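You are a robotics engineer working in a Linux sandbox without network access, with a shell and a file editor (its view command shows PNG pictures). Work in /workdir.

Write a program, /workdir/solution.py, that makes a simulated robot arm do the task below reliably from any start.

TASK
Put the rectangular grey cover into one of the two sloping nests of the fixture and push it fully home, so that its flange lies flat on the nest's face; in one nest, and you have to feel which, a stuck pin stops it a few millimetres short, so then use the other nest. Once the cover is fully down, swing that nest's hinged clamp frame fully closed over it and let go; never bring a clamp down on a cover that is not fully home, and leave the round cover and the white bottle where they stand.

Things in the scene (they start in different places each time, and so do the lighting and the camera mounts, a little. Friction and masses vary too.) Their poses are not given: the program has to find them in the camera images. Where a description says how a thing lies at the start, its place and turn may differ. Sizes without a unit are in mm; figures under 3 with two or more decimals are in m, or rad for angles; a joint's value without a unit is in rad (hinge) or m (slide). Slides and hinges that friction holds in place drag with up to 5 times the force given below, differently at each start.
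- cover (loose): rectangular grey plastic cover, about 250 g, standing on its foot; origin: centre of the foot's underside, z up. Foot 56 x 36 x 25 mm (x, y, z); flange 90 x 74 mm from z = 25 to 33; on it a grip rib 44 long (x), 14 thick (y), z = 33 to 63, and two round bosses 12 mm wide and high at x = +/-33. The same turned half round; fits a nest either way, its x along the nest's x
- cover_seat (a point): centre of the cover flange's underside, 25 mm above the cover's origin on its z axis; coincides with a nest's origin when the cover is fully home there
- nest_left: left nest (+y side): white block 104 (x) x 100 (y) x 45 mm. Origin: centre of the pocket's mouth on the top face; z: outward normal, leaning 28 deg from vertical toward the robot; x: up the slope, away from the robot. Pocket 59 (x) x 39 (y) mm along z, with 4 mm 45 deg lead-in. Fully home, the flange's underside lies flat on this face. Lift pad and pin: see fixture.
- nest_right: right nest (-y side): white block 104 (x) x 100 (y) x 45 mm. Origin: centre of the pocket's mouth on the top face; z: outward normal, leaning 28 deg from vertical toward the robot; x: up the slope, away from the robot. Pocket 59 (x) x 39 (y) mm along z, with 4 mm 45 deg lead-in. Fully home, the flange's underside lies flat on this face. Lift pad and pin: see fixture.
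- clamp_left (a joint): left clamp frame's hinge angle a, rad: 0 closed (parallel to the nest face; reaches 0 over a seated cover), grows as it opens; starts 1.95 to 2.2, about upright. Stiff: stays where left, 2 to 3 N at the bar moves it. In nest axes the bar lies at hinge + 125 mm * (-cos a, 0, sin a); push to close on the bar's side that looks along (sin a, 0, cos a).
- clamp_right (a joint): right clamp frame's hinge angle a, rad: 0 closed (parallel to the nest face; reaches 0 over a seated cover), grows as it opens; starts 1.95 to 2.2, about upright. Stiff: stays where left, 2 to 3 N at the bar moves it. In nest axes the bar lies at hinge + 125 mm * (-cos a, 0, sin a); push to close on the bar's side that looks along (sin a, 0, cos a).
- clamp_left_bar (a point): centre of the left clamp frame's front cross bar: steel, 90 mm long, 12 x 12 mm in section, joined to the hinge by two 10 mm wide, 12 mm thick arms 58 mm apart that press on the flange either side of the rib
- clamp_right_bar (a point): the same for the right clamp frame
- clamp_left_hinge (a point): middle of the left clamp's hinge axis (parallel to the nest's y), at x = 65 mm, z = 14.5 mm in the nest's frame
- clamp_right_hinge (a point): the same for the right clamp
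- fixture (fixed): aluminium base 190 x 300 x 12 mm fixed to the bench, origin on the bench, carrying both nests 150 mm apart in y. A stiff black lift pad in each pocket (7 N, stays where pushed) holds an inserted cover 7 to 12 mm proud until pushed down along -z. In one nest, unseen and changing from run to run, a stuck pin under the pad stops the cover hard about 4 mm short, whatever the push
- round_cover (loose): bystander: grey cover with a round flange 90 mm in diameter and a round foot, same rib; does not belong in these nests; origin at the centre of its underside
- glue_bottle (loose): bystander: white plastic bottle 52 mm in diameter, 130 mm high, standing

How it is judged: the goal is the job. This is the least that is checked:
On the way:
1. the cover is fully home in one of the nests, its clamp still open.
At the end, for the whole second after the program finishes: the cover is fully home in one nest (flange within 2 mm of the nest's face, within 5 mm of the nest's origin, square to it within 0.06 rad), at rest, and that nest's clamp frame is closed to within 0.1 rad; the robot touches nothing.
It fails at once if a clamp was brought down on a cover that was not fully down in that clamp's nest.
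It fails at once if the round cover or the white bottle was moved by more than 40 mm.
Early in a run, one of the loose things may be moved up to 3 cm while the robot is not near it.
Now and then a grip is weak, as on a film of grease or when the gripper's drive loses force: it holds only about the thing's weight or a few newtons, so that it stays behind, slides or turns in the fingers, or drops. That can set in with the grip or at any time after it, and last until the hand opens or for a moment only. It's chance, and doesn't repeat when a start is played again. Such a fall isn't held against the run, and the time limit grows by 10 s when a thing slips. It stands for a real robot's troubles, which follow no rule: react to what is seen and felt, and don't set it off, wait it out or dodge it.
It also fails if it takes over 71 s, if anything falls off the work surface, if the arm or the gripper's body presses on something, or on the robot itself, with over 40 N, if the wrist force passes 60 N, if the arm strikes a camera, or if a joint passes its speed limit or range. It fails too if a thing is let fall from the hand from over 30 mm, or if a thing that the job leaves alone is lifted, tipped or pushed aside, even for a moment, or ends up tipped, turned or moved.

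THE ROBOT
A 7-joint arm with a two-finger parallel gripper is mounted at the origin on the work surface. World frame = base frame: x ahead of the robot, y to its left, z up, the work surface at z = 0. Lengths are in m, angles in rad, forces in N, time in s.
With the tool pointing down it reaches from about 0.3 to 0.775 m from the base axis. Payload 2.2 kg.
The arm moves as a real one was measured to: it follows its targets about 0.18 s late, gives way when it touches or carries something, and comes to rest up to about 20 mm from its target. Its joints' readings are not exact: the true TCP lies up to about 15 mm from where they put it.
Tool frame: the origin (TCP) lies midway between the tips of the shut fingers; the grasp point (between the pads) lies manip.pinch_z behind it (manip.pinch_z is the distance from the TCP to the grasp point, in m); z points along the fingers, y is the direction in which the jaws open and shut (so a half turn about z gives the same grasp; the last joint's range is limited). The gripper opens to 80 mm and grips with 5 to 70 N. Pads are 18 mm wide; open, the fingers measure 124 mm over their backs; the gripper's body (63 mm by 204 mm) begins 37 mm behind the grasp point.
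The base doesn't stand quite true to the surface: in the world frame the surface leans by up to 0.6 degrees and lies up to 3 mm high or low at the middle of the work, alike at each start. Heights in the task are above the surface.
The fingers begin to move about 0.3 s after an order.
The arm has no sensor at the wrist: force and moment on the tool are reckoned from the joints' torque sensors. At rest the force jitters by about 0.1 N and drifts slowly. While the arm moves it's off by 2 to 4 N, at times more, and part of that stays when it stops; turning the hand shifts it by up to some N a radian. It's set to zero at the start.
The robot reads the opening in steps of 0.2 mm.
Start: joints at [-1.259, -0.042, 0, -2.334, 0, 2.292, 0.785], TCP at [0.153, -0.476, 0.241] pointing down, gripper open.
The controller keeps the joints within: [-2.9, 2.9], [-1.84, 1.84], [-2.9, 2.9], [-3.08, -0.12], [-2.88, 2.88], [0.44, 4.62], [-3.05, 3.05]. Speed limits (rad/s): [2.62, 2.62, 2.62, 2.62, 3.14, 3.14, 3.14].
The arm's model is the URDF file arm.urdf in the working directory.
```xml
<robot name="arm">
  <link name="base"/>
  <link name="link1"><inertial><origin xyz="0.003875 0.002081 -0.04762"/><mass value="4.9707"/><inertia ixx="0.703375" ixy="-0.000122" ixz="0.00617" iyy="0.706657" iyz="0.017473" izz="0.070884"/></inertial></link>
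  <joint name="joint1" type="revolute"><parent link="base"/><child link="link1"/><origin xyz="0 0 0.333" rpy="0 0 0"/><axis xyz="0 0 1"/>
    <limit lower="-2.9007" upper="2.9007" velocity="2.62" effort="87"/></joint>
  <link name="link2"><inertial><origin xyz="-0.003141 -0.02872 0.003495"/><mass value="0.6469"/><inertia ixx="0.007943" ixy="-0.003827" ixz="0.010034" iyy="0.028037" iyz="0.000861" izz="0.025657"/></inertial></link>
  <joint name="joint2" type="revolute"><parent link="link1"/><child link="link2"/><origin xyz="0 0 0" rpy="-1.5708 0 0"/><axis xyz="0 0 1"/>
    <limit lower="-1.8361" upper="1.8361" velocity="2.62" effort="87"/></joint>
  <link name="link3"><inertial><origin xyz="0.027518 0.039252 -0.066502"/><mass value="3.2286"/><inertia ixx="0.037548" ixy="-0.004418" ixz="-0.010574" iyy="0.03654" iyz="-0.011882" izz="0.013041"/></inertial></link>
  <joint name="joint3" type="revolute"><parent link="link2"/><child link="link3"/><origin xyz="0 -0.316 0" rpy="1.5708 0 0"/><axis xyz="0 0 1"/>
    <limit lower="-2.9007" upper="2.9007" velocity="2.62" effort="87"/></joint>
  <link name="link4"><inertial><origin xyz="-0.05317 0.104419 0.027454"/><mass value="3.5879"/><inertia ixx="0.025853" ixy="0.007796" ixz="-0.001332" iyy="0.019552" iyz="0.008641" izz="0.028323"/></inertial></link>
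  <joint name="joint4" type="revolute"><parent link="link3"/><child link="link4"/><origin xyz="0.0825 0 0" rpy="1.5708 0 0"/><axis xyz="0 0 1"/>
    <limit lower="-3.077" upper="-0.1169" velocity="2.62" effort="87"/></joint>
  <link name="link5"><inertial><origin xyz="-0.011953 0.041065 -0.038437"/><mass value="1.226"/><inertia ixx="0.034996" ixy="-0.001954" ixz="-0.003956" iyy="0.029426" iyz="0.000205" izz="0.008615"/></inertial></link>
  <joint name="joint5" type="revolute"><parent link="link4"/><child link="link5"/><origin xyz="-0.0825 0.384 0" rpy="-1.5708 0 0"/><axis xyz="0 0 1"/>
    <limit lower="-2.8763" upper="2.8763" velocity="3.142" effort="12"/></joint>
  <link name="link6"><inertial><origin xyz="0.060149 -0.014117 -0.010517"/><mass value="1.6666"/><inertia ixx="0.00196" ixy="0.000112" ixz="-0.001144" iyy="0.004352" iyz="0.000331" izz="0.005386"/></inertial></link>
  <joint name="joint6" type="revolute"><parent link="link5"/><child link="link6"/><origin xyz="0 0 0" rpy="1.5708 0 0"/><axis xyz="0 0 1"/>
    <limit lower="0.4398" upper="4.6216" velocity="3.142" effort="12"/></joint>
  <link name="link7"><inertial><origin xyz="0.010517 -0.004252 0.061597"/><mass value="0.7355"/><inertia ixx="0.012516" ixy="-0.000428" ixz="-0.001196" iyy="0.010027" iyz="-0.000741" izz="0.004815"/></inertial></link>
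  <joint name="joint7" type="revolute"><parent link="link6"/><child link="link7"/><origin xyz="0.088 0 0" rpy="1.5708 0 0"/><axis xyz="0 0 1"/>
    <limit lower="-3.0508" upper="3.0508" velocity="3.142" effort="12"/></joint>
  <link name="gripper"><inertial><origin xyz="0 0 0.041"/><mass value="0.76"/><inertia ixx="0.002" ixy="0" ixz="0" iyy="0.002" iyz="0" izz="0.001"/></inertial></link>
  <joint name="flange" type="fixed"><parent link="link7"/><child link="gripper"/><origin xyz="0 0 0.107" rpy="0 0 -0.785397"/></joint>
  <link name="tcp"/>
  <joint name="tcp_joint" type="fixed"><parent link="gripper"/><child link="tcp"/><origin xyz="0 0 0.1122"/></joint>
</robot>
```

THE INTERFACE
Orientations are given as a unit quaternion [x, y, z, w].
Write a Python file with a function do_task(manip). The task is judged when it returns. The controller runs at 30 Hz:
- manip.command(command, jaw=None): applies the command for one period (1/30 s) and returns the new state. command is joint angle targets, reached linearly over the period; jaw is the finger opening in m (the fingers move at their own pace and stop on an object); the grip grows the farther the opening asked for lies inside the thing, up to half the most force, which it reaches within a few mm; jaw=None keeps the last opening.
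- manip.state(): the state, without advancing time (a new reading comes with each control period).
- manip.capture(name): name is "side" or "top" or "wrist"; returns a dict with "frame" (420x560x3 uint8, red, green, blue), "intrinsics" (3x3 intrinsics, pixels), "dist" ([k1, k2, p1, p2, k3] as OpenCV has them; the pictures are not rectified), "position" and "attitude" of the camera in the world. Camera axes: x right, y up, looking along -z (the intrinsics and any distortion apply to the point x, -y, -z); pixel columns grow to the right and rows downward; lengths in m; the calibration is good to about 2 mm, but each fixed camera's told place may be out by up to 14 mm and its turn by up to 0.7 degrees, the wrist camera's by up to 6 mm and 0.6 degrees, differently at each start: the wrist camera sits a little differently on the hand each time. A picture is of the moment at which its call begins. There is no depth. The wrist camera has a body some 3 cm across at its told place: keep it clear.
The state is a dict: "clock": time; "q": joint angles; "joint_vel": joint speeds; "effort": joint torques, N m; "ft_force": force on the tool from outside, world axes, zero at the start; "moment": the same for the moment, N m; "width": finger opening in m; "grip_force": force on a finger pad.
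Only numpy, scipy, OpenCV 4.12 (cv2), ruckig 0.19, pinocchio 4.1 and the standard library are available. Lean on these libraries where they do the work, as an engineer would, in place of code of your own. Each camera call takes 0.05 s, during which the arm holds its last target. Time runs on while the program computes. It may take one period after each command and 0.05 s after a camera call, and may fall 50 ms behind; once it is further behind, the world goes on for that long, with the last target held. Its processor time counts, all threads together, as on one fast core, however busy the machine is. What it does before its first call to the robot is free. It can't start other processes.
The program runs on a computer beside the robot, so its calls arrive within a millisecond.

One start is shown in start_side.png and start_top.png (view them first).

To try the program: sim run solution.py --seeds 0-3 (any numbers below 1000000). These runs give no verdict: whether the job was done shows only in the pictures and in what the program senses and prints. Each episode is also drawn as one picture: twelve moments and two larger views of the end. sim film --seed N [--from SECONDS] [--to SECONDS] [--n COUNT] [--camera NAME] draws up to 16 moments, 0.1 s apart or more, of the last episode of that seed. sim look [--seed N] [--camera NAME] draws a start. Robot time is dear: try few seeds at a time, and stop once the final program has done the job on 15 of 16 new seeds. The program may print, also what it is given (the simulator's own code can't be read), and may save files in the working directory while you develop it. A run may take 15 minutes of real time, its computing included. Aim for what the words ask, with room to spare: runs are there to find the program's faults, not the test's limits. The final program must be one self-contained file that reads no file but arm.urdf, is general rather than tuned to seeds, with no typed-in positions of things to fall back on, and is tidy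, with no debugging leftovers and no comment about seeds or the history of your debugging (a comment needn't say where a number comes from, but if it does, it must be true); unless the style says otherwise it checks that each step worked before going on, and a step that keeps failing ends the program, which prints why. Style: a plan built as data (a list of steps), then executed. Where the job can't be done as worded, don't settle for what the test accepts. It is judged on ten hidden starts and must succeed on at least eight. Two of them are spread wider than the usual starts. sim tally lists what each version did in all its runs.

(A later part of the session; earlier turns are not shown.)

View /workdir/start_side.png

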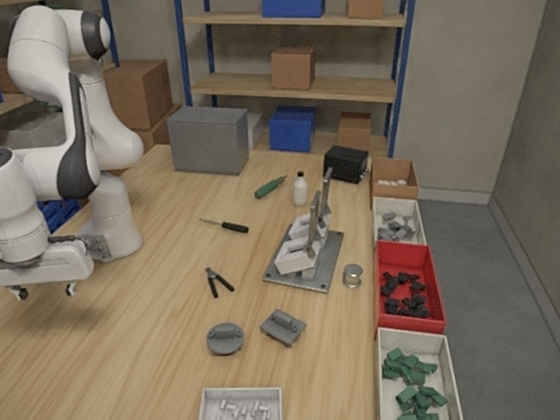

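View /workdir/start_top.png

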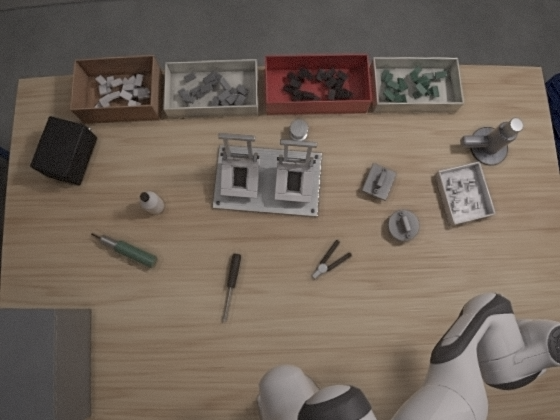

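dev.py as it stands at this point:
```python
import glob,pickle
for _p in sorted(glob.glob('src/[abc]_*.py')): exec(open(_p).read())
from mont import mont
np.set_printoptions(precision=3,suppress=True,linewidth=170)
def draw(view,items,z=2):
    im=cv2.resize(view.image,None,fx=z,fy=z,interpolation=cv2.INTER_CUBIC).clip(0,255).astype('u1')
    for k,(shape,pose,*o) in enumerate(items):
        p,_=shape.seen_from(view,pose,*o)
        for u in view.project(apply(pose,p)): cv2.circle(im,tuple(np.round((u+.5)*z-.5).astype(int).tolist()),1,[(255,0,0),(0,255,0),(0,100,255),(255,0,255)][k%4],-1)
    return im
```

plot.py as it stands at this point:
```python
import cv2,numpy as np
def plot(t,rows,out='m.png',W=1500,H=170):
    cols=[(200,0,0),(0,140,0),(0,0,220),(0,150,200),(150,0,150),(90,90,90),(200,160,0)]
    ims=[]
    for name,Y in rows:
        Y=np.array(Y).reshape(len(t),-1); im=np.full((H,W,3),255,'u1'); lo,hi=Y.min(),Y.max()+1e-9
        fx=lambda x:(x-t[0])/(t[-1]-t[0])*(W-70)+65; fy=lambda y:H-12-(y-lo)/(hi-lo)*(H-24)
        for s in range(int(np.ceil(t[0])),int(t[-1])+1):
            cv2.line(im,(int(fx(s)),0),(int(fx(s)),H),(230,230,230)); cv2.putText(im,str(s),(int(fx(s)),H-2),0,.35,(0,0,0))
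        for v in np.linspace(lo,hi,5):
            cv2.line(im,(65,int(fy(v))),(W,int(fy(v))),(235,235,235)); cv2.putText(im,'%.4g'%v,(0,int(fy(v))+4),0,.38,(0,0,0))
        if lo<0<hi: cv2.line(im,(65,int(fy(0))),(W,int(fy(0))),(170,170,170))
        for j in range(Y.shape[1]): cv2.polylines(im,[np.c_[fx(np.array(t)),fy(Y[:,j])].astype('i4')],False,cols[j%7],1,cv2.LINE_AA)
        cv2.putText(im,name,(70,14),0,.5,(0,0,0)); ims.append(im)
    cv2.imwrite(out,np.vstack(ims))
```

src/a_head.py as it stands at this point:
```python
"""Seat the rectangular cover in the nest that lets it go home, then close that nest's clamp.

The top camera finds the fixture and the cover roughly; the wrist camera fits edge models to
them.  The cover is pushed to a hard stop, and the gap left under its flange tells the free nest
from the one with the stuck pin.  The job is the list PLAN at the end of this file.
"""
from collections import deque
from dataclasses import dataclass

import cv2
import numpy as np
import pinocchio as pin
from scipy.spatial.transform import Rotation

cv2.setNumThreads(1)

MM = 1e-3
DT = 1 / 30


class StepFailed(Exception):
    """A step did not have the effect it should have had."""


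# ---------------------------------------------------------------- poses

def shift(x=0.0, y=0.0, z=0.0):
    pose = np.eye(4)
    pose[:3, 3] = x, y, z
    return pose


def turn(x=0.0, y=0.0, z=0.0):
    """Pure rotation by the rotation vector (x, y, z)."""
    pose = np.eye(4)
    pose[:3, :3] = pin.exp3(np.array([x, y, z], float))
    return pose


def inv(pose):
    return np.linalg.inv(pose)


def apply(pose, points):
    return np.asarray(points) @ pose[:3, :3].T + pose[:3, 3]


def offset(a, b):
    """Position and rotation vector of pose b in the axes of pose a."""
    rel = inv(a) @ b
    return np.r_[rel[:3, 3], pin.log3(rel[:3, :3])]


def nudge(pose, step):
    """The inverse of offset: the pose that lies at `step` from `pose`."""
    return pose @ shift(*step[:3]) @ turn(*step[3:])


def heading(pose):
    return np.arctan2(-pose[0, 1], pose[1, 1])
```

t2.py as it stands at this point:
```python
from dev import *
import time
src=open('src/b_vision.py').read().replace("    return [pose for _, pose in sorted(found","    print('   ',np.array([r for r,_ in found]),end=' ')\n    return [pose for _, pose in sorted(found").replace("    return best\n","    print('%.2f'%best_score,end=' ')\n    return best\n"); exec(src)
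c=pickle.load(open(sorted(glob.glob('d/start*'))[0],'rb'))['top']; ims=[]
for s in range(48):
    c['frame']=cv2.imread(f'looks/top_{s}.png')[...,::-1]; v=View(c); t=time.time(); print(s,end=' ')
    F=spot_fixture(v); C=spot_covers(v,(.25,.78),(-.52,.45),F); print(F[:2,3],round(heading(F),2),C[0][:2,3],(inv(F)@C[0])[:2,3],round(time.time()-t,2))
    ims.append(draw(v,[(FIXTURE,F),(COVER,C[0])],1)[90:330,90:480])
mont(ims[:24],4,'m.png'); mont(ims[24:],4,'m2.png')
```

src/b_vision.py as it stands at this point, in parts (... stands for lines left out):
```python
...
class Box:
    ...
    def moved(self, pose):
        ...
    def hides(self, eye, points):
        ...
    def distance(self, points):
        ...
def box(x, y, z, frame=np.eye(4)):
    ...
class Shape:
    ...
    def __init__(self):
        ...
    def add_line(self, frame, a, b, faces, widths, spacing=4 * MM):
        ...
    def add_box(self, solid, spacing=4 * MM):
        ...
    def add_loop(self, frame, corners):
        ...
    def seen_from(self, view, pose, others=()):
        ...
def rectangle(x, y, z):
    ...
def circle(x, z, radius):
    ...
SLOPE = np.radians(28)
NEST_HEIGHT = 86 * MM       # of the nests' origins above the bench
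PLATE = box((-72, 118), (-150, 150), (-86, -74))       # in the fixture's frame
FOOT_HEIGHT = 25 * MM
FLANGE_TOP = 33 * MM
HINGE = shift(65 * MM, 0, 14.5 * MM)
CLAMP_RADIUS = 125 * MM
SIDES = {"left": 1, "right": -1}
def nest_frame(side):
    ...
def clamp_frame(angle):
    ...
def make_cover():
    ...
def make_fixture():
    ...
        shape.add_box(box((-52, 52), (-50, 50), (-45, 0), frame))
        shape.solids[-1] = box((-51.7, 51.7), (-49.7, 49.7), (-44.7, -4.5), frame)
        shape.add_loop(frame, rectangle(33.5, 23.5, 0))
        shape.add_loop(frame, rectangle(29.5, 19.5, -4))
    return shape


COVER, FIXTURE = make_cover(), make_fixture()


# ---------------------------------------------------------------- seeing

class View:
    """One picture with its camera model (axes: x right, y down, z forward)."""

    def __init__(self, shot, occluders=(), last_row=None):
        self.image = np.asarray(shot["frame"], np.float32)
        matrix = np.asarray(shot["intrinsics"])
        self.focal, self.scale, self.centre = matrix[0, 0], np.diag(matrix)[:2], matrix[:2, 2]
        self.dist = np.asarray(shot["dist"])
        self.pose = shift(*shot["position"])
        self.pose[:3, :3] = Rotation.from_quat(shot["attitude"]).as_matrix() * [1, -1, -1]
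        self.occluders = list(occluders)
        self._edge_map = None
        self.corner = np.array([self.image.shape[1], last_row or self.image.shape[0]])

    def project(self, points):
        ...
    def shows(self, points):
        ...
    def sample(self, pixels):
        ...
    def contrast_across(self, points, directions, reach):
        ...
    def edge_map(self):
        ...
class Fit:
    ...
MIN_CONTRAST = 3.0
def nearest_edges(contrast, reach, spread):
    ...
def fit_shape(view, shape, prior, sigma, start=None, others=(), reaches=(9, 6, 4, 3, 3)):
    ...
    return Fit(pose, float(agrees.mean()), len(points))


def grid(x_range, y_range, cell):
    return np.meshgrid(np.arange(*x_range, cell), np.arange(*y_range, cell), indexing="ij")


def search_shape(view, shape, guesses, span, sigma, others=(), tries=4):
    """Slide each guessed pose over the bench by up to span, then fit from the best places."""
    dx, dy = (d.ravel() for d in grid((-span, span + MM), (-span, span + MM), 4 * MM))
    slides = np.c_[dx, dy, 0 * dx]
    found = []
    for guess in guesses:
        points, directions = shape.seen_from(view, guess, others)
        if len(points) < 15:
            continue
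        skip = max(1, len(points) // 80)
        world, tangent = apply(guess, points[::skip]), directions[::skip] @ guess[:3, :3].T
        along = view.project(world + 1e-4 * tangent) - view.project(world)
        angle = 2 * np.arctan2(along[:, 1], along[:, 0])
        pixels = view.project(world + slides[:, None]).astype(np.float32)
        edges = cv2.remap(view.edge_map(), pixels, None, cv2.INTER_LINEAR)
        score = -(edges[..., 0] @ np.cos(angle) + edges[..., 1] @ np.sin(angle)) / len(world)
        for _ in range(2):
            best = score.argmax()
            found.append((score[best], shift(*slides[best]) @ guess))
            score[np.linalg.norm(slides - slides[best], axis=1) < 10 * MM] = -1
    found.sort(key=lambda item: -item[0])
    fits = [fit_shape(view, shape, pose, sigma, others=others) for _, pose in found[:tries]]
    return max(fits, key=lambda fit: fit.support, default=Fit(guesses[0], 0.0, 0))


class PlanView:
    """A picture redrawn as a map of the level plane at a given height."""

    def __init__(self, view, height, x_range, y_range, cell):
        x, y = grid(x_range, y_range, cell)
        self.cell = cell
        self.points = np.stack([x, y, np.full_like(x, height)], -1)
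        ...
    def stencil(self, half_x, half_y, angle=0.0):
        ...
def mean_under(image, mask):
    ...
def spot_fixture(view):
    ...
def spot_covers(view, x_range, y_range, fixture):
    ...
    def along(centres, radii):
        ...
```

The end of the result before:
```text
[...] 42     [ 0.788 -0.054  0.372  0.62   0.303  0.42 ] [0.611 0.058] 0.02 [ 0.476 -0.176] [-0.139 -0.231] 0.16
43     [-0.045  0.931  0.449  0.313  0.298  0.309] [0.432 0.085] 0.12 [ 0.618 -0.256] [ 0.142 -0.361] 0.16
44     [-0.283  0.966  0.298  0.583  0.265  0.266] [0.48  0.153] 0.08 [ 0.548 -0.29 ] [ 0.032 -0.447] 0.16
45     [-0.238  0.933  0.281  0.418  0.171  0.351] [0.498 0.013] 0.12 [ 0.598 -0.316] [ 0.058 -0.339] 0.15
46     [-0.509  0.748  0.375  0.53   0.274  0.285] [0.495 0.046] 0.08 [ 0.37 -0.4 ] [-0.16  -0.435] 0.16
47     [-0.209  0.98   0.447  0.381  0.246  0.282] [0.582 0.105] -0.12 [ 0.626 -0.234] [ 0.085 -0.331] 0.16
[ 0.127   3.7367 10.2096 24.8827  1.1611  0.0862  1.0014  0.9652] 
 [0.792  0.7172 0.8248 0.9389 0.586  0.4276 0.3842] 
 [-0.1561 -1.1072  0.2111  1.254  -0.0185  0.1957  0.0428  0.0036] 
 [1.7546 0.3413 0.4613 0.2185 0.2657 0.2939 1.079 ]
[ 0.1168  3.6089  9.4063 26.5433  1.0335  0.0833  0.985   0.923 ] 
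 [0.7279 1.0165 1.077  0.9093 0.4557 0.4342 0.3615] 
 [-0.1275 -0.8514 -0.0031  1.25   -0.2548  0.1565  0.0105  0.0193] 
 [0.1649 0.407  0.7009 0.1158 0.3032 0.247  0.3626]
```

```bash
cd /workdir; python - <<'E'
s=open('src/a_head.py').read()
s=s.replace("from scipy.spatial","import ruckig\nfrom scipy.interpolate import BSpline, CubicSpline\nfrom scipy.spatial")
open('src/a_head.py','w').write(s)
s=open('src/b_vision.py').read()
i=s.index('def search_shape'); j=s.index('class PlanView')
s=s[:i]+'''def search_shape(view, shape, guesses, span, sigma, others=(), tries=3):
    """Slide each guessed pose in its xy plane by up to span, then fit from the best places."""
    cell = 3.5 * np.linalg.norm(guesses[0][:3, 3] - view.pose[:3, 3]) / view.focal
    dx, dy = (d.ravel() for d in grid((-span, span + cell), (-span, span + cell), cell))
    slides = np.c_[dx, dy, 0 * dx]
    found = []
    for guess in guesses:
        points, directions = shape.seen_from(view, guess, others)
        if len(points) < 15:
            continue
        skip = max(1, len(points) // 70)
        world, tangent = apply(guess, points[::skip]), directions[::skip] @ guess[:3, :3].T
        along = view.project(world + 1e-4 * tangent) - view.project(world)
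        angle = 2 * np.arctan2(along[:, 1], along[:, 0])
        pixels = view.project(world + (slides @ guess[:3, :3].T)[:, None]).astype(np.float32)
        edges = cv2.remap(view.edge_map(), pixels, None, cv2.INTER_LINEAR)
        score = -(edges[..., 0] @ np.cos(angle) + edges[..., 1] @ np.sin(angle)) / len(world)
        for _ in range(2):
            best = score.argmax()
            found.append((score[best], guess @ shift(*slides[best])))
            score[np.linalg.norm(slides - slides[best], axis=1) < 2.5 * cell] = -1
    found.sort(key=lambda item: -item[0])
    fits = [fit_shape(view, shape, pose, sigma, others=others) for _, pose in found[:tries]]
    return max(fits, key=lambda fit: fit.support, default=Fit(guesses[0], 0.0, 0))


'''+s[j:]
s=s.replace('''COVER, FIXTURE = make_cover(), make_fixture()
''','''def make_clamp():
    shape = Shape()
    shape.add_box(box((-6, 6), (-45, 45), (-6, 6)), 2 * MM)
    for side in SIDES.values():
        shape.add_box(box((6, 115), (24 * side, 34 * side), (-6, 6)))
    return shape


COVER, FIXTURE, CLAMP = make_cover(), make_fixture(), make_clamp()
''')
open('src/b_vision.py','w').write(s)
E
cat > src/c_arm.py <<'E'
# ---------------------------------------------------------------- kinematics

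MODEL = pin.buildModelFromUrdf("arm.urdf")
DATA = MODEL.createData()
TCP, FLANGE = MODEL.getFrameId("tcp"), MODEL.getFrameId("gripper")
Q_LOW, Q_HIGH = MODEL.lowerPositionLimit + 0.06, MODEL.upperPositionLimit - 0.06


def tool_pose(q):
    pin.forwardKinematics(MODEL, DATA, q)
    return pin.updateFramePlacement(MODEL, DATA, TCP).homogeneous


def jacobian(q, frame=TCP):
    return pin.computeFrameJacobian(MODEL, DATA, q, frame, pin.LOCAL_WORLD_ALIGNED)


def near_limits(q, margin=0.25):
    """How far each joint lies inside the margin at either end of its range (signed)."""
    return q - np.clip(q, Q_LOW + margin, Q_HIGH - margin)


def solve_near(target, q, turn_weight=0.3, rounds=30):
    """Joints close to q that put the tool at target, and the error that is left (m)."""
    weights = np.array([1, 1, 1, turn_weight, turn_weight, turn_weight])
    for _ in range(rounds):
        pose = tool_pose(q)
        error = weights * np.r_[target[:3, 3] - pose[:3, 3],
                                pin.log3(target[:3, :3] @ pose[:3, :3].T)]
        if np.abs(error).max() < 2e-5:
            break
        matrix = weights[:, None] * jacobian(q)
        inside = near_limits(q)
        outward = inside * np.linalg.lstsq(matrix, error, rcond=1e-3)[0] > 0
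        damping = 2e-5 * (1 + 3e4 * outward * inside ** 2)
        step = np.linalg.solve(matrix.T @ matrix + np.diag(damping), matrix.T @ error)
        q = np.clip(q + step * min(1, 0.5 / (np.abs(step).max() + 1e-9)), Q_LOW, Q_HIGH)
    return q, np.linalg.norm(error)


def choose_joints(target, q_now):
    """The elbow swivel that reaches target best: joints and their cost."""
    azimuth = np.arctan2(target[1, 3], target[0, 3])
    twist = np.pi / 4 + azimuth - np.arctan2(target[1, 0], target[0, 0])
    twist = (twist + np.pi) % (2 * np.pi) - np.pi
    twists = [twist] if abs(twist) < 2.2 else [twist, twist - np.copysign(2 * np.pi, twist)]
    options = []
    for swivel in (-0.9, -0.45, 0, 0.45, 0.9):
        for last in np.clip(twists, -2.6, 2.6):
            seed = np.array([azimuth - 0.9 * swivel, 0.3, swivel, -2.2, 0, 2.6, last])
            q, error = solve_near(target, seed, rounds=15)
            cost = (500 * error + 20 * np.sum(near_limits(q) ** 2) + 0.3 * (q[2] ** 2 + q[4] ** 2)
                    + 0.4 * np.abs(q - q_now).max())
            options.append((cost, q))
    cost, q = min(options, key=lambda option: option[0])
    return q, cost


# ---------------------------------------------------------------- clearance

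def surface_points(solid, spacing):
    axes = [np.linspace(-h, h, int(2 * h / spacing) + 2) for h in solid.half]
    points = np.stack(np.meshgrid(*axes), -1).reshape(-1, 3)
    return apply(solid.pose, points[(np.abs(points) > solid.half - 1e-9).any(1)])


HAND_POINTS = np.concatenate([
    surface_points(box((-31.5, 31.5), (-102, 102), (-112, -46)), 18 * MM),      # body
    surface_points(box((52, 92), (-1, 39), (-112, -72)), 21 * MM),              # camera
    surface_points(box((-42, 42), (-42, 42), (-250, -112)), 30 * MM)])          # wrist
COVER_POINTS = np.concatenate([surface_points(solid, 20 * MM) for solid in COVER.solids[:3]])


def fingers(width, margin=0):
    """The two fingers in the tool's frame, grown by margin (mm)."""
    inner = width / MM / 2
    return [box((-half - margin, half + margin), (side * (inner - margin), side * (inner + back + margin)),
                (root, tip + margin))
            for side in (1, -1) for half, back, root, tip in ((9, 14, -20, 0), (11, 24, -46, -20))]


def hand_points(width):
    return np.concatenate([HAND_POINTS] + [surface_points(f, 15 * MM) for f in fingers(width)])


def fixture_solids(fixture):
    """Nests, hinge brackets, the room that the open clamps may take, plate and bench."""
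    solids = [PLATE, box((-2000, 2000), (-2000, 2000), (-200, -NEST_HEIGHT / MM))]
    for side in SIDES:
        nest = nest_frame(side)
        solids += [box((-52, 52), (-50, 50), (-45, 0), nest),
                   box((52, 75), (-58, 58), (-45, 24), nest),
                   box((-6, 125), (-45, 45), (-20, 20), nest @ clamp_frame(2.075))]
    return [solid.moved(fixture) for solid in solids]


def bench_clutter(fixture):
    """The room kept for loose things: a layer on the bench, bottle-high left of the fixture."""
    return [box((-2000, 2000), (-2000, 2000), (-200, 65 - NEST_HEIGHT / MM), fixture),
            box((-300, 300), (170, 600), (-200, 130 - NEST_HEIGHT / MM), fixture)]


def clearance(tool_poses, points, solids):
    """Least distance to the solids of the tool's points, for each tool pose."""
    world = np.array([apply(pose, points) for pose in tool_poses])
    return np.min([solid.distance(world).min(1) for solid in solids], axis=0)


# ---------------------------------------------------------------- moving

# How the arm follows its targets: springs and dampers in the joints and at the flange, and
# joint friction.  Fitted to logged motions.
JOINT_SPRING = np.diag([40.0, 30, 50, 25, 35, 25, 10])
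JOINT_DAMPER = np.diag([4.0, 6, 5, 5, 3, 2, 1])
FLANGE_SPRING = np.diag([370.0] * 3 + [10] * 3)
FLANGE_DAMPER = np.diag([25.0] * 3 + [1.1] * 3)
FRICTION = np.array([0.75, 0.85, 0.9, 0.9, 0.5, 0.43, 0.37])
DELAY_TICKS = 3
JOINT_SPEED = 0.6 * MODEL.velocityLimit
OPEN, SHUT = 0.08, 0.0


def timed(path, speed):
    """Joint targets, one per period, along a joint path, with the TCP no faster than speed."""
    places = np.array([tool_pose(q)[:3, 3] for q in path])
    seconds = np.maximum(np.linalg.norm(np.diff(places, axis=0), axis=1) / speed,
                         np.abs(np.diff(path, axis=0) / JOINT_SPEED).max(1))
    knots = np.r_[0, np.cumsum(np.maximum(seconds, 0.3 * seconds.mean() + 1e-5))]
    request, profile = ruckig.InputParameter(1), ruckig.Trajectory(1)
    request.target_position = [knots[-1]]
    request.max_velocity, request.max_acceleration = [1.0], [3.0 if speed > 0.15 else 6.0]
    request.max_jerk = [20.0 if speed > 0.15 else 60.0]
    ruckig.Ruckig(1).calculate(request, profile)
    times = np.minimum(np.arange(DT, profile.duration + DT, DT), profile.duration)
    return CubicSpline(knots, path)([profile.at_time(t)[0][0] for t in times])


class Arm:
    """Follows joint references, making up for the arm's lag, friction and sag."""

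    def __init__(self, manip):
        self.manip = manip
        self.state = manip.state()
        self.reference = np.array(self.state["q"])
        self.speed = np.zeros(7)
        self.past = deque([self.reference], maxlen=DELAY_TICKS + 1)
        self.forces = deque([np.array(self.state["ft_force"])], maxlen=3)
        self.force_zero = np.zeros(3)
        self.bias = np.zeros(7)
        self.push = np.zeros(3)
        self.jaw = OPEN

    @property
    def pose(self):
        return tool_pose(np.asarray(self.state["q"]))

    @property
    def goal(self):
        return tool_pose(self.reference)

    @property
    def width(self):
        return self.state["width"]

    @property
    def force(self):
        return np.mean(self.forces, axis=0) - self.force_zero

    def tare(self):
        self.force_zero = np.mean(self.forces, axis=0)

    def tick(self, q=None, yielding=False):
        """One period.  A yielding arm does not work off its position error."""
        q = self.reference if q is None else q
        speed = (q - self.reference) / DT
        acceleration = np.clip((speed - self.speed) / DT, -6, 6)
        self.reference, self.speed = q, speed
        flange = jacobian(q, FLANGE)
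        spring = JOINT_SPRING + flange.T @ FLANGE_SPRING @ flange
        damper = JOINT_DAMPER + flange.T @ FLANGE_DAMPER @ flange
        error = np.zeros(7) if yielding else self.past[0] - self.state["q"]
        self.bias = np.clip(self.bias + 2.0 * DT * spring @ np.clip(error, -0.03, 0.03), -12, 12)
        torque = (self.bias + damper @ speed + 0.8 * pin.crba(MODEL, DATA, q) @ acceleration
                  + 0.75 * FRICTION * np.tanh(speed / 0.02 + error / 0.006)
                  + jacobian(q)[:3].T @ self.push)
        self.past.append(q)
        self.state = self.manip.command(q + np.linalg.solve(spring, torque), self.jaw)
        self.forces.append(np.array(self.state["ft_force"]))

    def wait(self, seconds, yielding=False):
        for _ in range(round(seconds / DT)):
            self.tick(yielding=yielding)

    def settle(self, tolerance=3 * MM, patience=0.7):
        """Hold until the tool is at rest near its goal."""
        self.wait(DELAY_TICKS * DT)
        for _ in range(round(patience / DT)):
            before = self.pose
            self.tick()
            lever = np.array([1, 1, 1, 0.15, 0.15, 0.15])
            if (np.linalg.norm(offset(before, self.pose) * lever) < 0.25 * MM
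                    and np.linalg.norm(offset(self.goal, self.pose) * lever) < tolerance):
                return

    def give_in(self):
        """Stop pushing and take the place reached as the reference."""
        self.reference, self.speed = np.array(self.state["q"]), np.zeros(7)
        self.past.extend([self.reference] * self.past.maxlen)
        self.push = np.zeros(3)

    def follow(self, path, speed, force_limit=np.inf, yielding=False):
        """Follow a joint path; stops and returns False if the force passes the limit."""
        for q in timed(np.array(path), speed):
            self.tick(q, yielding)
            if np.linalg.norm(self.force) > force_limit:
                self.give_in()
                return False
        return True

    def through(self, poses, speed, **options):
        path = [self.reference]
        for pose in poses:
            q, error = solve_near(pose, path[-1])
            if error > 8 * MM:
                raise StepFailed("a pose on the way is out of reach")
            path.append(q)
        return self.follow(path, speed, **options)

    def slide(self, target, speed, **options):
        """Move the tool to target in a straight line."""
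        start = self.goal
        step = offset(start, target)
        return self.through([nudge(start, step * part) for part in np.linspace(0, 1, 7)[1:]],
                            speed, **options)

    def curve(self, q_goal, vias):
        """Joint path to q_goal whose TCP rounds the corners at the given points."""
        controls = np.array([self.goal[:3, 3], *vias, tool_pose(q_goal)[:3, 3]])
        degree = min(3, len(controls) - 1)
        knots = np.r_[[0] * degree, np.linspace(0, 1, len(controls) - degree + 1), [1] * degree]
        spline = BSpline(knots, controls, degree)
        path = []
        for part in np.linspace(0, 1, 17):
            q = self.reference + part * (q_goal - self.reference)
            pose = tool_pose(q)
            pose[:3, 3] = spline(part)
            path.append(solve_near(pose, q, turn_weight=0.1, rounds=8)[0])
        return path

    def press(self, direction, force, limit=70):
        """Build up a force along direction and hold it until the tool has stopped moving."""
        effort = float(self.push @ direction)
        depths = deque(maxlen=8)
        for _ in range(round(4 / DT)):
            missing = force + self.force @ direction
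            effort = np.clip(effort + np.clip(3.5 * missing, -80, 45) * DT, 0, limit)
            self.push = effort * direction
            self.tick(yielding=True)
            depths.append(self.pose[:3, 3] @ direction)
            if missing < 2 and len(depths) == depths.maxlen and np.ptp(depths) < 0.3 * MM:
                return True
        return False

    def ease_off(self, seconds=0.35):
        """Take the push away gradually and let the reference meet the tool."""
        push, start, end = self.push, self.reference, np.array(self.state["q"])
        for part in np.linspace(0, 1, round(seconds / DT) + 1)[1:]:
            self.push = (1 - part) * push
            self.reference = start + part * (end - start)
            self.tick(yielding=True)

    def set_jaw(self, opening, yielding=False):
        """Order an opening and wait until the fingers have reached it or stopped."""
        self.jaw = opening
        widths = deque(maxlen=4)
        for count in range(round(2 / DT)):
            self.tick(yielding=yielding)
            widths.append(self.width)
            if abs(self.width - opening) < 2 * MM or (count * DT > 0.6 and np.ptp(widths) < 0.3 * MM):
                return

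    def look(self, camera="wrist"):
        self.state = self.manip.state()
        shot = self.manip.capture(camera)
        if camera != "wrist":
            return View(shot)
        return View(shot, [f.moved(self.pose) for f in fingers(self.width, 4)], last_row=375)


E
cat > src/d_task.py <<'E'
# ---------------------------------------------------------------- the job

class CoverLost(StepFailed):
    """The cover is no longer in the hand."""


class NestBlocked(StepFailed):
    """The cover came to a hard stop short of home."""


PITCH = np.radians(12)      # the hand leans in its grip, so that it stands more upright at a nest
GRIP_HEIGHT = 41 * MM
HOVER_GAP = 45 * MM
HOME_GAP = 1.8 * MM         # a larger gap under the flange means the cover is not home
PUSH_FORCE = 46.0           # above the stiffest lift pad, below the wrist's limit
CLAMP_FORCE = 24.0
GOOD_FIT = 0.55
ON_BENCH = (10, 10, 8, 0.02, 0.02, 0.2)
IN_HAND = (8, 4, 8, 0.015, 0.1, 0.015)


def hand_down(pitch=PITCH):
    """The tool pointing along -z with the camera on the -x side."""
    return turn(y=np.pi + pitch)


def seated(nest, gap=0.0):
    """The cover's pose in a nest, with a gap under its flange."""
    return nest @ shift(z=gap - FOOT_HEIGHT)


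@dataclass
class Grasp:
    """A way to take the cover by its rib."""
    flip: float
    pitch: float = PITCH
    aside: float = 0.0      # closing off centre draws the cover away from an obstacle
    roll: float = 0.0
    height: float = GRIP_HEIGHT

    @property
    def opening(self):
        return min(OPEN, 46 * MM + 2 * abs(self.aside))

    def tool(self, cover, above=0.0):
        return (cover @ turn(z=self.flip) @ shift(-2 * MM, self.aside, self.height + above)
                @ turn(x=self.roll) @ hand_down(self.pitch))

    def drawback(self):
        return (abs(self.aside) / 0.008 + abs(self.roll) / 0.08 + (PITCH - self.pitch) / 0.15
                + (self.height - GRIP_HEIGHT) / 0.005)


class Job:
    """What is known about the scene, and the steps that act on it."""

    def __init__(self, manip):
        self.arm = Arm(manip)
        self.fixture = None         # pose, as the wrist camera last saw it
        self.top_error = np.zeros(3)
        self.guesses = []           # where the cover may be
        self.cover = None           # pose, while it is not in the hand
        self.held = None            # pose in the tool's frame, while it is in the hand
        self.side = "right"
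        self.push_force = PUSH_FORCE
        self.blocked = set()

    @property
    def nest(self):
        return self.fixture @ nest_frame(self.side)

    @property
    def level_fixture(self):
        return shift(*self.fixture[:3, 3]) @ turn(z=heading(self.fixture))

    def note(self, text):
        print(f"{self.arm.state['clock']:5.1f} s  {text}")

    # -- getting about

    def travel(self, q_goal, margin=15 * MM):
        """Go to q_goal by the first route that keeps clear of the fixture and the loose things."""
        frame = self.level_fixture
        solids = fixture_solids(frame) + bench_clutter(frame)
        points = hand_points(max(self.arm.width, self.arm.jaw))
        if self.held is not None:
            points = np.r_[points, apply(self.held, COVER_POINTS)]
        a, b = (apply(inv(frame), p[:3, 3]) for p in (self.arm.goal, tool_pose(q_goal)))
        top = max(a[2], b[2])
        routes = [[]]
        routes += [[(x, a[1], top), (x, b[1], top)] for x in (-0.08, -0.16)]
        routes += [[(*a[:2], top + rise), (*b[:2], top + rise)] for rise in (0.05, 0.12)]
        for out in (0.3, -0.3):
            routes += [[(a[0], out, top), (-0.15, out, top), (b[0], out, top)]]
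        routes += [[(*a[:2], 0.18), (*a[:2], 0.27), (*b[:2], 0.27), (*b[:2], 0.18)]]
        best_room, best = -np.inf, None
        for vias in routes:
            path = self.arm.curve(q_goal, [apply(frame, via) for via in vias])
            room = clearance([tool_pose(q) for q in path], points, solids)
            if room.min() > best_room:
                best_room, best = room.min(), path
            if best_room > min(margin, room[0] - 3 * MM, room[-1] - 3 * MM):
                break
        else:
            if best_room < 0:
                raise StepFailed("found no clear route")
        self.arm.follow(best, 0.5)

    def go_to(self, target):
        self.travel(choose_joints(target, self.arm.reference)[0])

    # -- measuring

    def refit_fixture(self, view, cover=None, span=8 * MM):
        others = [] if cover is None else [Box(cover @ s.pose, s.half + 2 * MM) for s in COVER.solids]
        nest_axes = turn(y=-SLOPE)
        guesses = [self.fixture @ nest_axes @ shift(z=z * MM) @ inv(nest_axes) for z in (0, -4, 4)]
        fit = search_shape(view, FIXTURE, guesses, span, (5, 5, 5, 0.015, 0.015, 0.015), others)
        if fit.support < 0.45:
            raise StepFailed("the wrist camera does not make out the nests")
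        self.fixture = fit.pose

    def refit_held(self, view):
        """Measure how the cover sits in the fingers."""
        if not 10 * MM < self.arm.width < 20 * MM:
            raise CoverLost("the fingers hold nothing")
        tool = self.arm.pose
        expected, rib = tool @ self.held, shift(z=50 * MM)
        near = [expected @ shift(z=z * MM) for z in (0, -3, 3, -6, 6)]
        fit = search_shape(view, COVER, near, 10 * MM, IN_HAND)
        if fit.support < 0.7:
            slid = [expected @ shift(z=z * MM) @ rib @ turn(y=swing) @ inv(rib)
                    for z in (6, 0, -6, -12, -18) for swing in (-0.45, -0.3, -0.15, 0, 0.15, 0.3, 0.45)]
            fit = max(fit, search_shape(view, COVER, slid, 10 * MM, IN_HAND, tries=5),
                      key=lambda f: f.support)
        if fit.support < 0.45:
            raise StepFailed("the wrist camera does not make out the cover in the hand")
        self.held = inv(tool) @ fit.pose
        return fit.pose

    def gap_under(self, cover):
        return offset(seated(self.nest), cover)[2]

    # -- steps

    def survey(self):
        view = self.arm.look("top")
        self.fixture = spot_fixture(view)
        self.guesses = spot_covers(view, (0.25, 0.78), (-0.55, 0.45), self.fixture)

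    def measure_fixture(self):
        rough = self.fixture
        self.go_to(rough @ turn(y=-SLOPE) @ shift(-0.02, 0, 0.12) @ hand_down())
        self.arm.settle(10 * MM)
        guesses = [rough @ shift(z=z) @ turn(z=yaw) for z in (0, 0.012) for yaw in (-0.05, 0, 0.05)]
        fit = search_shape(self.arm.look(), FIXTURE, guesses, 0.045, (15, 15, 15, 0.02, 0.02, 0.1))
        if fit.support < GOOD_FIT:
            raise StepFailed("the wrist camera does not make out the nests")
        self.fixture = fit.pose
        self.top_error = fit.pose[:3, 3] - rough[:3, 3]
        self.guesses = [shift(*self.top_error) @ guess for guess in self.guesses]

    def choose_grasp(self, cover):
        """The plainest grasp that the arm can reach with room for the hand."""
        reach = {(flip, pitch): choose_joints(Grasp(flip, pitch).tool(cover, 0.04), self.arm.reference)[1]
                 for flip in (0, np.pi) for pitch in (PITCH, 0)}
        grasps = [Grasp(flip, pitch, aside * MM, roll, GRIP_HEIGHT + up * MM)
                  for flip, pitch in reach for aside in (0, -12, 12, -24, 24)
                  for roll in (0, -0.12, 0.12, -0.24, 0.24) for up in (0, 6)
                  if reach[flip, pitch] < 5 and aside * roll <= 0]
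        grasps.sort(key=lambda g: g.drawback() + reach[g.flip, g.pitch])
        solids = fixture_solids(self.level_fixture)
        best_room, best = 0, None
        for grasp in grasps:
            room = clearance([grasp.tool(cover, h) for h in (0, 0.04)], HAND_POINTS, solids).min()
            if room > 10 * MM:
                return grasp
            if room > best_room:
                best_room, best = room, grasp
        if best is None:
            raise StepFailed("the hand has no room to grasp the cover")
        return best

    def look_from_above(self, guess):
        """A wrist picture of the place where the cover is guessed to be."""
        frame, options = self.level_fixture, []
        solids = fixture_solids(frame)
        try:
            flips = [self.choose_grasp(guess).flip]
        except StepFailed:
            flips = [0, np.pi]
        away = guess[:3, 3] - frame[:3, 3]
        away = np.r_[away[:2], 0] / (np.linalg.norm(away[:2]) + 1e-9)
        for above, aside in ((0.11, 0), (0.11, 0.04), (0.2, 0.04), (0.26, 0)):
            for flip in flips:
                target = shift(*(aside * away)) @ Grasp(flip).tool(guess, above)
                q, cost = choose_joints(target, self.arm.reference)
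                room = clearance([tool_pose(q)], hand_points(OPEN), solids)[0]
                options.append((min(room, 0.025), -cost, q))
            if max(option[0] for option in options) >= 0.025:
                break
        self.arm.jaw = OPEN
        self.travel(max(options, key=lambda option: option[:2])[2])
        self.arm.settle(10 * MM)
        return self.arm.look()

    def find_cover(self):
        while self.guesses:
            guess = self.guesses.pop(0)
            view = self.look_from_above(guess)
            x, y = guess[:2, 3]
            spots = spot_covers(view, (x - 0.14, x + 0.14), (y - 0.14, y + 0.14), self.fixture)[:2]
            guesses = [shift(z=guess[2, 3]) @ spot @ turn(z=yaw) for spot in spots for yaw in (0, -0.1, 0.1)]
            fit = search_shape(view, COVER, guesses + [guess], 12 * MM, ON_BENCH, tries=4)
            if fit.support > GOOD_FIT:
                self.cover = fit.pose
                return
        raise StepFailed("the cover is nowhere to be seen")

    def grasp_cover(self):
        grasp = self.choose_grasp(self.cover)
        self.arm.jaw = grasp.opening
        self.go_to(grasp.tool(self.cover, 0.04))
        self.arm.settle()
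        fit = search_shape(self.arm.look(), COVER, [self.cover], 12 * MM, (5, 5, 4, 0.015, 0.015, 0.05))
        if fit.support < 0.45:
            raise CoverLost("the cover is not where it was seen")
        self.cover = fit.pose
        self.arm.tare()
        if not self.arm.slide(grasp.tool(self.cover), 0.06, force_limit=10):
            self.arm.slide(shift(*(1.5 * MM * self.cover[:3, 2])) @ self.arm.pose, 0.05)
        self.arm.settle(patience=0.3)
        self.arm.set_jaw(SHUT, yielding=True)
        grasp.height = (inv(self.cover) @ self.arm.pose)[2, 3]
        self.held = inv(Grasp(0, grasp.pitch, height=grasp.height).tool(np.eye(4)))
        if not 10 * MM < self.arm.width < 20 * MM:
            raise CoverLost("the fingers did not close on the rib")

    def lift_cover(self):
        up = self.cover[:3, 2]
        self.arm.slide(shift(*(15 * MM * up)) @ self.arm.goal, 0.1)
        self.arm.settle(10 * MM)
        self.refit_held(self.arm.look())
        self.arm.slide(shift(*(65 * MM * up)) @ self.arm.goal, 0.25)

    def bring_to_nest(self):
        self.go_to(seated(self.nest, HOVER_GAP + 10 * MM) @ inv(self.held))

    def line_up(self):
        """Bring the cover's foot square over the pocket, seeing both in one picture."""
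        for _ in range(4):
            self.arm.settle()
            view = self.arm.look()
            cover = self.refit_held(view)
            self.refit_fixture(view, cover)
            error = offset(seated(self.nest, HOVER_GAP), cover)
            self.arm.slide(seated(self.nest, HOVER_GAP - 8 * MM) @ inv(self.held), 0.1)
            if np.linalg.norm(error[:2]) < 4 * MM and np.linalg.norm(error[3:]) < 0.05:
                self.arm.settle(1.5 * MM)
                return
        raise StepFailed("could not line the cover up with the pocket")

    def push_home(self):
        inward = -self.nest[:3, 2]
        self.arm.tare()
        self.arm.slide(seated(self.nest, 8 * MM) @ inv(self.held), 0.045, force_limit=30, yielding=True)
        self.arm.press(inward, 22)
        if self.gap_under(self.arm.pose @ self.held) > 17 * MM:
            self.draw_out()
            raise StepFailed("the cover's foot did not enter the pocket")
        self.arm.press(inward, self.push_force)
        felt = self.gap_under(self.arm.pose @ self.held)
        view = self.arm.look()
        self.arm.ease_off()
        now, self.arm.state = self.arm.state, self.arm.state
        cover = self.refit_held(view)
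        self.refit_fixture(view, cover)
        gap = self.gap_under(cover)
        self.note(f"hard stop in the {self.side} nest: gap {gap / MM:.1f} mm ({felt / MM:.1f} felt)")
        if gap > HOME_GAP:
            self.draw_out()
            self.blocked.add(self.side)
            self.side = "left" if self.side == "right" else "right"
            raise NestBlocked("the cover stops short in this nest")
        self.cover = cover

    def draw_out(self):
        self.arm.ease_off(0.1)
        self.arm.slide(seated(self.nest, 30 * MM) @ inv(self.held), 0.08, yielding=True)
        self.arm.slide(seated(self.nest, HOVER_GAP + 10 * MM) @ inv(self.held), 0.15)

    def let_go(self):
        self.arm.set_jaw(40 * MM, yielding=True)
        self.held = None
        self.arm.slide(shift(*(45 * MM * self.nest[:3, 2])) @ self.arm.goal, 0.14)

    def check_home(self):
        self.arm.settle(10 * MM)
        view = self.arm.look()
        self.refit_fixture(view, seated(self.nest))
        fit = search_shape(view, COVER, [seated(self.nest, g * MM) for g in (0, 4)], 4 * MM,
                           (3, 3, 5, 0.02, 0.02, 0.05))
        self.note(f"after letting go: {offset(seated(self.nest), fit.pose)}")

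    def on_bar(self, angle, lift=0.0):
        """The tool pose at which the shut fingertips bear on the bar of a clamp at this angle."""
        lean = np.radians(np.interp(angle, (0, 2), (20, 8)))
        slant = angle - SLOPE + lean
        hook = np.interp(slant, (0, 0.7), (0, 10 * MM))
        inboard = -SIDES[self.side] * np.interp(angle, (0.3, 1.5), (10 * MM, 0))
        stand_off = (6 + 9 * abs(np.sin(slant))) * MM + lift
        place = apply(self.nest @ clamp_frame(angle), (hook, inboard, stand_off))
        return shift(*place) @ turn(z=heading(self.fixture)) @ hand_down(-lean)

    def reach_behind_bar(self):
        self.arm.jaw = SHUT
        behind = self.on_bar(2.1, lift=28 * MM)
        over = shift(z=40 * MM) @ behind
        front = apply(inv(self.level_fixture), self.arm.goal[:3, 3])
        height = apply(inv(self.level_fixture), over[:3, 3])[2]
        vias = [apply(self.level_fixture, (min(front[0], -0.03), front[1], height + dz))
                for dz in (-0.04, 0.02)]
        self.arm.follow(self.arm.curve(choose_joints(over, self.arm.reference)[0], vias), 0.35)
        self.arm.settle(5 * MM)
        self.arm.tare()
        if not self.arm.slide(behind, 0.08, force_limit=12):
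            raise StepFailed("the fingers met something behind the clamp")

    def swing_clamp(self):
        arc = [self.on_bar(2.1, lift) for lift in np.array([21, 14, 7]) * MM]
        arc += [self.on_bar(angle) for angle in np.linspace(2.1, 0.08, 22)]
        free_bias = self.arm.bias
        self.arm.through(arc, 0.085, force_limit=32)
        self.arm.press(-self.nest[:3, 2], CLAMP_FORCE)
        self.note(f"clamp stop {offset(self.on_bar(0), self.arm.pose)}")
        self.arm.bias = free_bias
        self.arm.ease_off()

    def withdraw(self):
        self.arm.slide(shift(*(70 * MM * self.nest[:3, 2])) @ self.arm.goal @ shift(30 * MM), 0.2)
        self.arm.settle(10 * MM)

    def check_clamp(self):
        view = self.arm.look()
        self.refit_fixture(view, seated(self.nest))


def do_task(manip):
    job = Job(manip)
    def run(*steps):
        for s in steps:
            job.note(s.__name__); s(job)
    run(Job.survey, Job.measure_fixture, Job.find_cover, Job.grasp_cover, Job.lift_cover)
    for _ in range(2):
        try:
            run(Job.bring_to_nest, Job.line_up, Job.push_home); break
        except NestBlocked: pass
    else: return
    run(Job.let_go, Job.check_home, Job.reach_behind_bar, Job.swing_clamp, Job.withdraw, Job.check_clamp)
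E
python - <<'E'
s=open('/workdir/src/d_task.py').read()
s=s.replace('''        self.arm.ease_off()
        now, self.arm.state = self.arm.state, self.arm.state
''','''        self.arm.ease_off()
''').replace("        tool = self.arm.pose\n        expected","        tool = view.tool\n        expected")
open('/workdir/src/d_task.py','w').write(s)
s=open('/workdir/src/c_arm.py').read()
s=s.replace("return View(shot, [f.moved(self.pose) for f in fingers(self.width, 4)], last_row=375)","return View(shot, self.pose, fingers(self.width, 4), last_row=375)")
open('/workdir/src/c_arm.py','w').write(s)
s=open('/workdir/src/b_vision.py').read()
s=s.replace("def __init__(self, shot, occluders=(), last_row=None):","def __init__(self, shot, tool=None, fingers=(), last_row=None):").replace("        self.occluders = list(occluders)\n","        self.tool = tool\n        self.occluders = [finger.moved(tool) for finger in fingers]\n")
open('/workdir/src/b_vision.py','w').write(s)
E
cat > devtail.py <<'E'


import pickle as _pk, traceback as _tb, hashlib as _h
np.set_printoptions(precision=4,suppress=True,linewidth=170)
_real=do_task; _LOG=[]; _FITS=[]; _ARM=[]
_ss=search_shape
def search_shape(view,shape,guesses,span,sigma,others=(),tries=3):
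    f=_ss(view,shape,guesses,span,sigma,others,tries)
    n={id(COVER):'COVER',id(FIXTURE):'FIXTURE',id(CLAMP):'CLAMP'}[id(shape)]
    o=offset(guesses[0],f.pose)
    if VERBOSE: print('         fit',len(_FITS),n,'%.2f'%f.support,f.count,(o[:3]*1e3).round(1),o[3:].round(3))
    _FITS.append(dict(shot=view._shot,tool=view.tool,width=view._w,t=view._t,shape=n,guesses=guesses,span=span,sigma=sigma,others=[(b.pose,b.half) for b in others],pose=f.pose,support=f.support))
    return f
_vi=View.__init__
def _vinit(self,shot,*a,**k):
    _vi(self,shot,*a,**k); self._shot=shot; self._w=_ARM[0].width; self._t=_ARM[0].state['clock']; _SHOTS.append((self._t,shot,self.tool,self._w))
_SHOTS=[]
View.__init__=_vinit
_ai=Arm.__init__
def _ainit(self,m): _ai(self,m); _ARM.append(self)
Arm.__init__=_ainit
_tk=Arm.tick
def _tick(self,*a,**k):
    _tk(self,*a,**k); _LOG.append((self.state,self.reference,self.force,self.push,self.bias))
Arm.tick=_tick
VERBOSE=True
def do_task(manip):
    try: _real(manip)
    except Exception: print(_tb.format_exc())
    finally:
        name=_h.md5(_SHOTS[0][1]['position'].tobytes()).hexdigest()[:5]; print('log',name)
        _pk.dump((_LOG,_FITS,_SHOTS),open('d/r_%s.pkl'%name,'wb'))
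E
cat > build.sh <<'E'
cat src/*.py > solution.py; cat solution.py devtail.py > trial.py
E
cat > show.py <<'E'
from dev import *
import sys
from plot import plot
def load(n): return pickle.load(open(f'd/r_{n}.pkl','rb'))
def mkview(f): return View(f['shot'],f['tool'],fingers(f['width'],4),375) if f['tool'] is not None else View(f['shot'])
if __name__=='__main__':
  L,F,S=load(sys.argv[1])
  if sys.argv[2]=='fits':
    ims={}
    for i,f in enumerate(F):
        if len(sys.argv)>3 and str(i) not in sys.argv[3:]: continue
        ims.setdefault(f['t'],[mkview(f),[],[]]); ims[f['t']][1].append((globals()[f['shape']],f['pose'],[Box(*b) for b in f['others']])); ims[f['t']][2].append(i)
    z=1 if len(ims)>4 else 1.6
    o=[cv2.putText(draw(v,it,z),'%.1f %s'%(t,ii),(5,20),0,.6,(0,0,255),2) for t,(v,it,ii) in ims.items()]
    mont(o,3 if z==1 else 2)
  else:
    a,b=map(float,sys.argv[3:5]) if len(sys.argv)>3 else (0,99); L=[l for l in L if a<l[0]['clock']<b]
    t=[l[0]['clock'] for l in L]; P=[tool_pose(l[0]['q']) for l in L]; R=[tool_pose(l[1]) for l in L]
    E=np.array([offset(R[max(0,i-3)],P[i]) for i in range(len(L))])
    plot(t,[('pos mm',np.array([p[:3,3]-P[0][:3,3] for p in P])*1e3),('err mm tool',E[:,:3]*1e3),('err rad',E[:,3:]),('force',[l[2] for l in L]),('push',[l[3] for l in L]),('bias',[l[4] for l in L]),('q',[l[0]['q'] for l in L]),('width, grip',[(l[0]['width']*1e3,l[0]['grip_force']) for l in L])],H=150,out='m2.png')
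E
sh build.sh; python - <<'E'
from dev import *
import time
q0=np.array([-1.259,-.042,0,-2.334,0,2.292,.785])
print(np.abs(pin.crba(MODEL,DATA,q0)-pin.crba(MODEL,DATA,q0).T).max(), len(HAND_POINTS))
for x,y,yaw in ((.42,0,0),(.45,.25,-.3),(.45,-.18,.3),(.55,-.1,.25),(.67,.1,-.2),(.67,-.15,.3)):
    for h in (.06,.12):
        T=shift(x,y,.09)@turn(z=yaw)@turn(y=-SLOPE)@shift(z=h)@turn(y=np.pi+.21); t=time.time(); q,c=choose_joints(T,np.array([0,0,0,-2.5,0,2.8,-2.3])); t=time.time()-t
        q2,e=solve_near(T@shift(z=.05),q); print(x,y,yaw,q.round(2),round(c,2),round(t,3),(q2-q).round(2),round(e,4))
print(len(timed(np.array([q0,q0+.2,q0+.4]),.5)),len(timed(np.array([q0,q0,q0]),.5)))
E
```

```text
0.0 332
0.42 0 0 [-0.   -0.16 -0.   -2.93 -0.    3.05 -2.36] 0.72 0.015 [ 0.    0.23 -0.    0.06  0.    0.17 -0.  ] 0.0
0.42 0 0 [ 0.37 -0.5  -0.52 -2.97 -0.58  2.76 -1.97] 1.26 0.011 [ 0.03  0.26 -0.04  0.03 -0.01  0.24  0.03] 0.0
0.45 0.25 -0.3 [ 0.74  0.1  -0.19 -2.51 -0.52  2.75 -1.02] 0.6 0.002 [-0.01  0.15 -0.03  0.04 -0.06  0.12  0.06] 0.0
0.45 0.25 -0.3 [ 0.75 -0.07 -0.13 -2.55 -0.46  2.61 -1.05] 0.57 0.002 [-0.02  0.14 -0.02  0.02 -0.07  0.13  0.05] 0.0
0.45 -0.18 0.3 [-0.48  0.02  0.08 -2.63  0.59  2.82  2.68] 2.11 0.006 [ 0.01  0.17  0.04  0.06  0.17  0.11 -0.14] 0.0
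0.45 -0.18 0.3 [ 0.59 -0.41 -1.19 -2.69 -0.37  2.69 -2.94] 1.7 0.006 [ 0.42  0.08 -0.41  0.01  0.    0.16 -0.  ] 0.0
0.55 -0.1 0.25 [-1.06  0.26  0.8  -2.46 -0.16  2.88 -2.75] 0.63 0.005 [ 0.2   0.15 -0.22  0.06 -0.21  0.09  0.16] 0.0
0.55 -0.1 0.25 [ 1.21 -0.12 -1.47 -2.53  0.04  2.76 -2.92] 1.88 0.007 [ 0.66 -0.14 -0.69  0.03 -0.28  0.11  0.21] 0.0
0.67 0.1 -0.2 [ 0.25  0.44 -0.08 -2.04 -0.17  2.73 -1.83] 0.2 0.002 [-0.01  0.13 -0.    0.06  0.    0.07  0.  ] 0.0
0.67 0.1 -0.2 [ 0.26  0.28 -0.08 -2.13 -0.18  2.66 -1.81] 0.21 0.002 [-0.01  0.12 -0.    0.04 -0.    0.09  0.  ] 0.0
0.67 -0.15 0.3 [-0.92  0.6   0.67 -1.96 -0.4   2.64 -2.7 ] 0.56 0.005 [ 0.09  0.11 -0.08  0.06 -0.07  0.06  0.05] 0.0
0.67 -0.15 0.3 [-1.07  0.45  0.8  -2.05 -0.29  2.59 -2.78] 0.68 0.005 [ 0.1   0.11 -0.1   0.04 -0.1   0.07  0.07] 0.0
46 1
```

```bash
cd /workdir; sim run trial.py --seeds 0-0
```

```text
seed 0: ran (11.11 s, 0.34 s of it while the program computed)
  peaks (forces smoothed over 0.04 s; joint_speed as a share of its limit): {'wrist_N': 5.86, 'joint_speed': 0.61}
  printed:
      0.0 s  survey
      0.0 s  measure_fixture
             fit 0 FIXTURE 0.74 395 [ 2.2 -5.6  9.6] [-0.007 -0.013  0.047]
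      2.4 s  find_cover
             fit 1 COVER 0.79 204 [ 2.8  1.5 -2.3] [ 0.001  0.014 -0.033]
      3.9 s  grasp_cover
             fit 2 COVER 0.72 167 [2.2 0.7 0.4] [-0.001  0.002 -0.008]
      6.7 s  lift_cover
             fit 3 COVER 0.72 117 [ -2.6   0.7 -11.4] [-0.003  0.013 -0.004]
      8.1 s  bring_to_nest
      9.2 s  line_up
    Traceback (most recent call last):
      File "/workdir/trial.py", line 1098, in do_task
        try: _real(manip)
             ~~~~~^^^^^^^
      File "/workdir/trial.py", line 1067, in do_task
        run(Job.bring_to_nest, Job.line_up, Job.push_home); break
        ~~~^^^^^^^^^^^^^^^^^^^^^^^^^^^^^^^^^^^^^^^^^^^^^^^
      File "/workdir/trial.py", line 1063, in run
        job.note(s.__name__); s(job)
                              ~^^^^^
      File "/workdir/trial.py", line 966, in line_up
        cover = self.refit_held(view)
      File "/workdir/trial.py", line 838, in refit_held
        raise CoverLost("the fingers hold nothing")
    program.CoverLost: the fingers hold nothing
    
    log b8099
seed 0 drawn, picture: /workdir/pics/film_5_0.png
1 run
```

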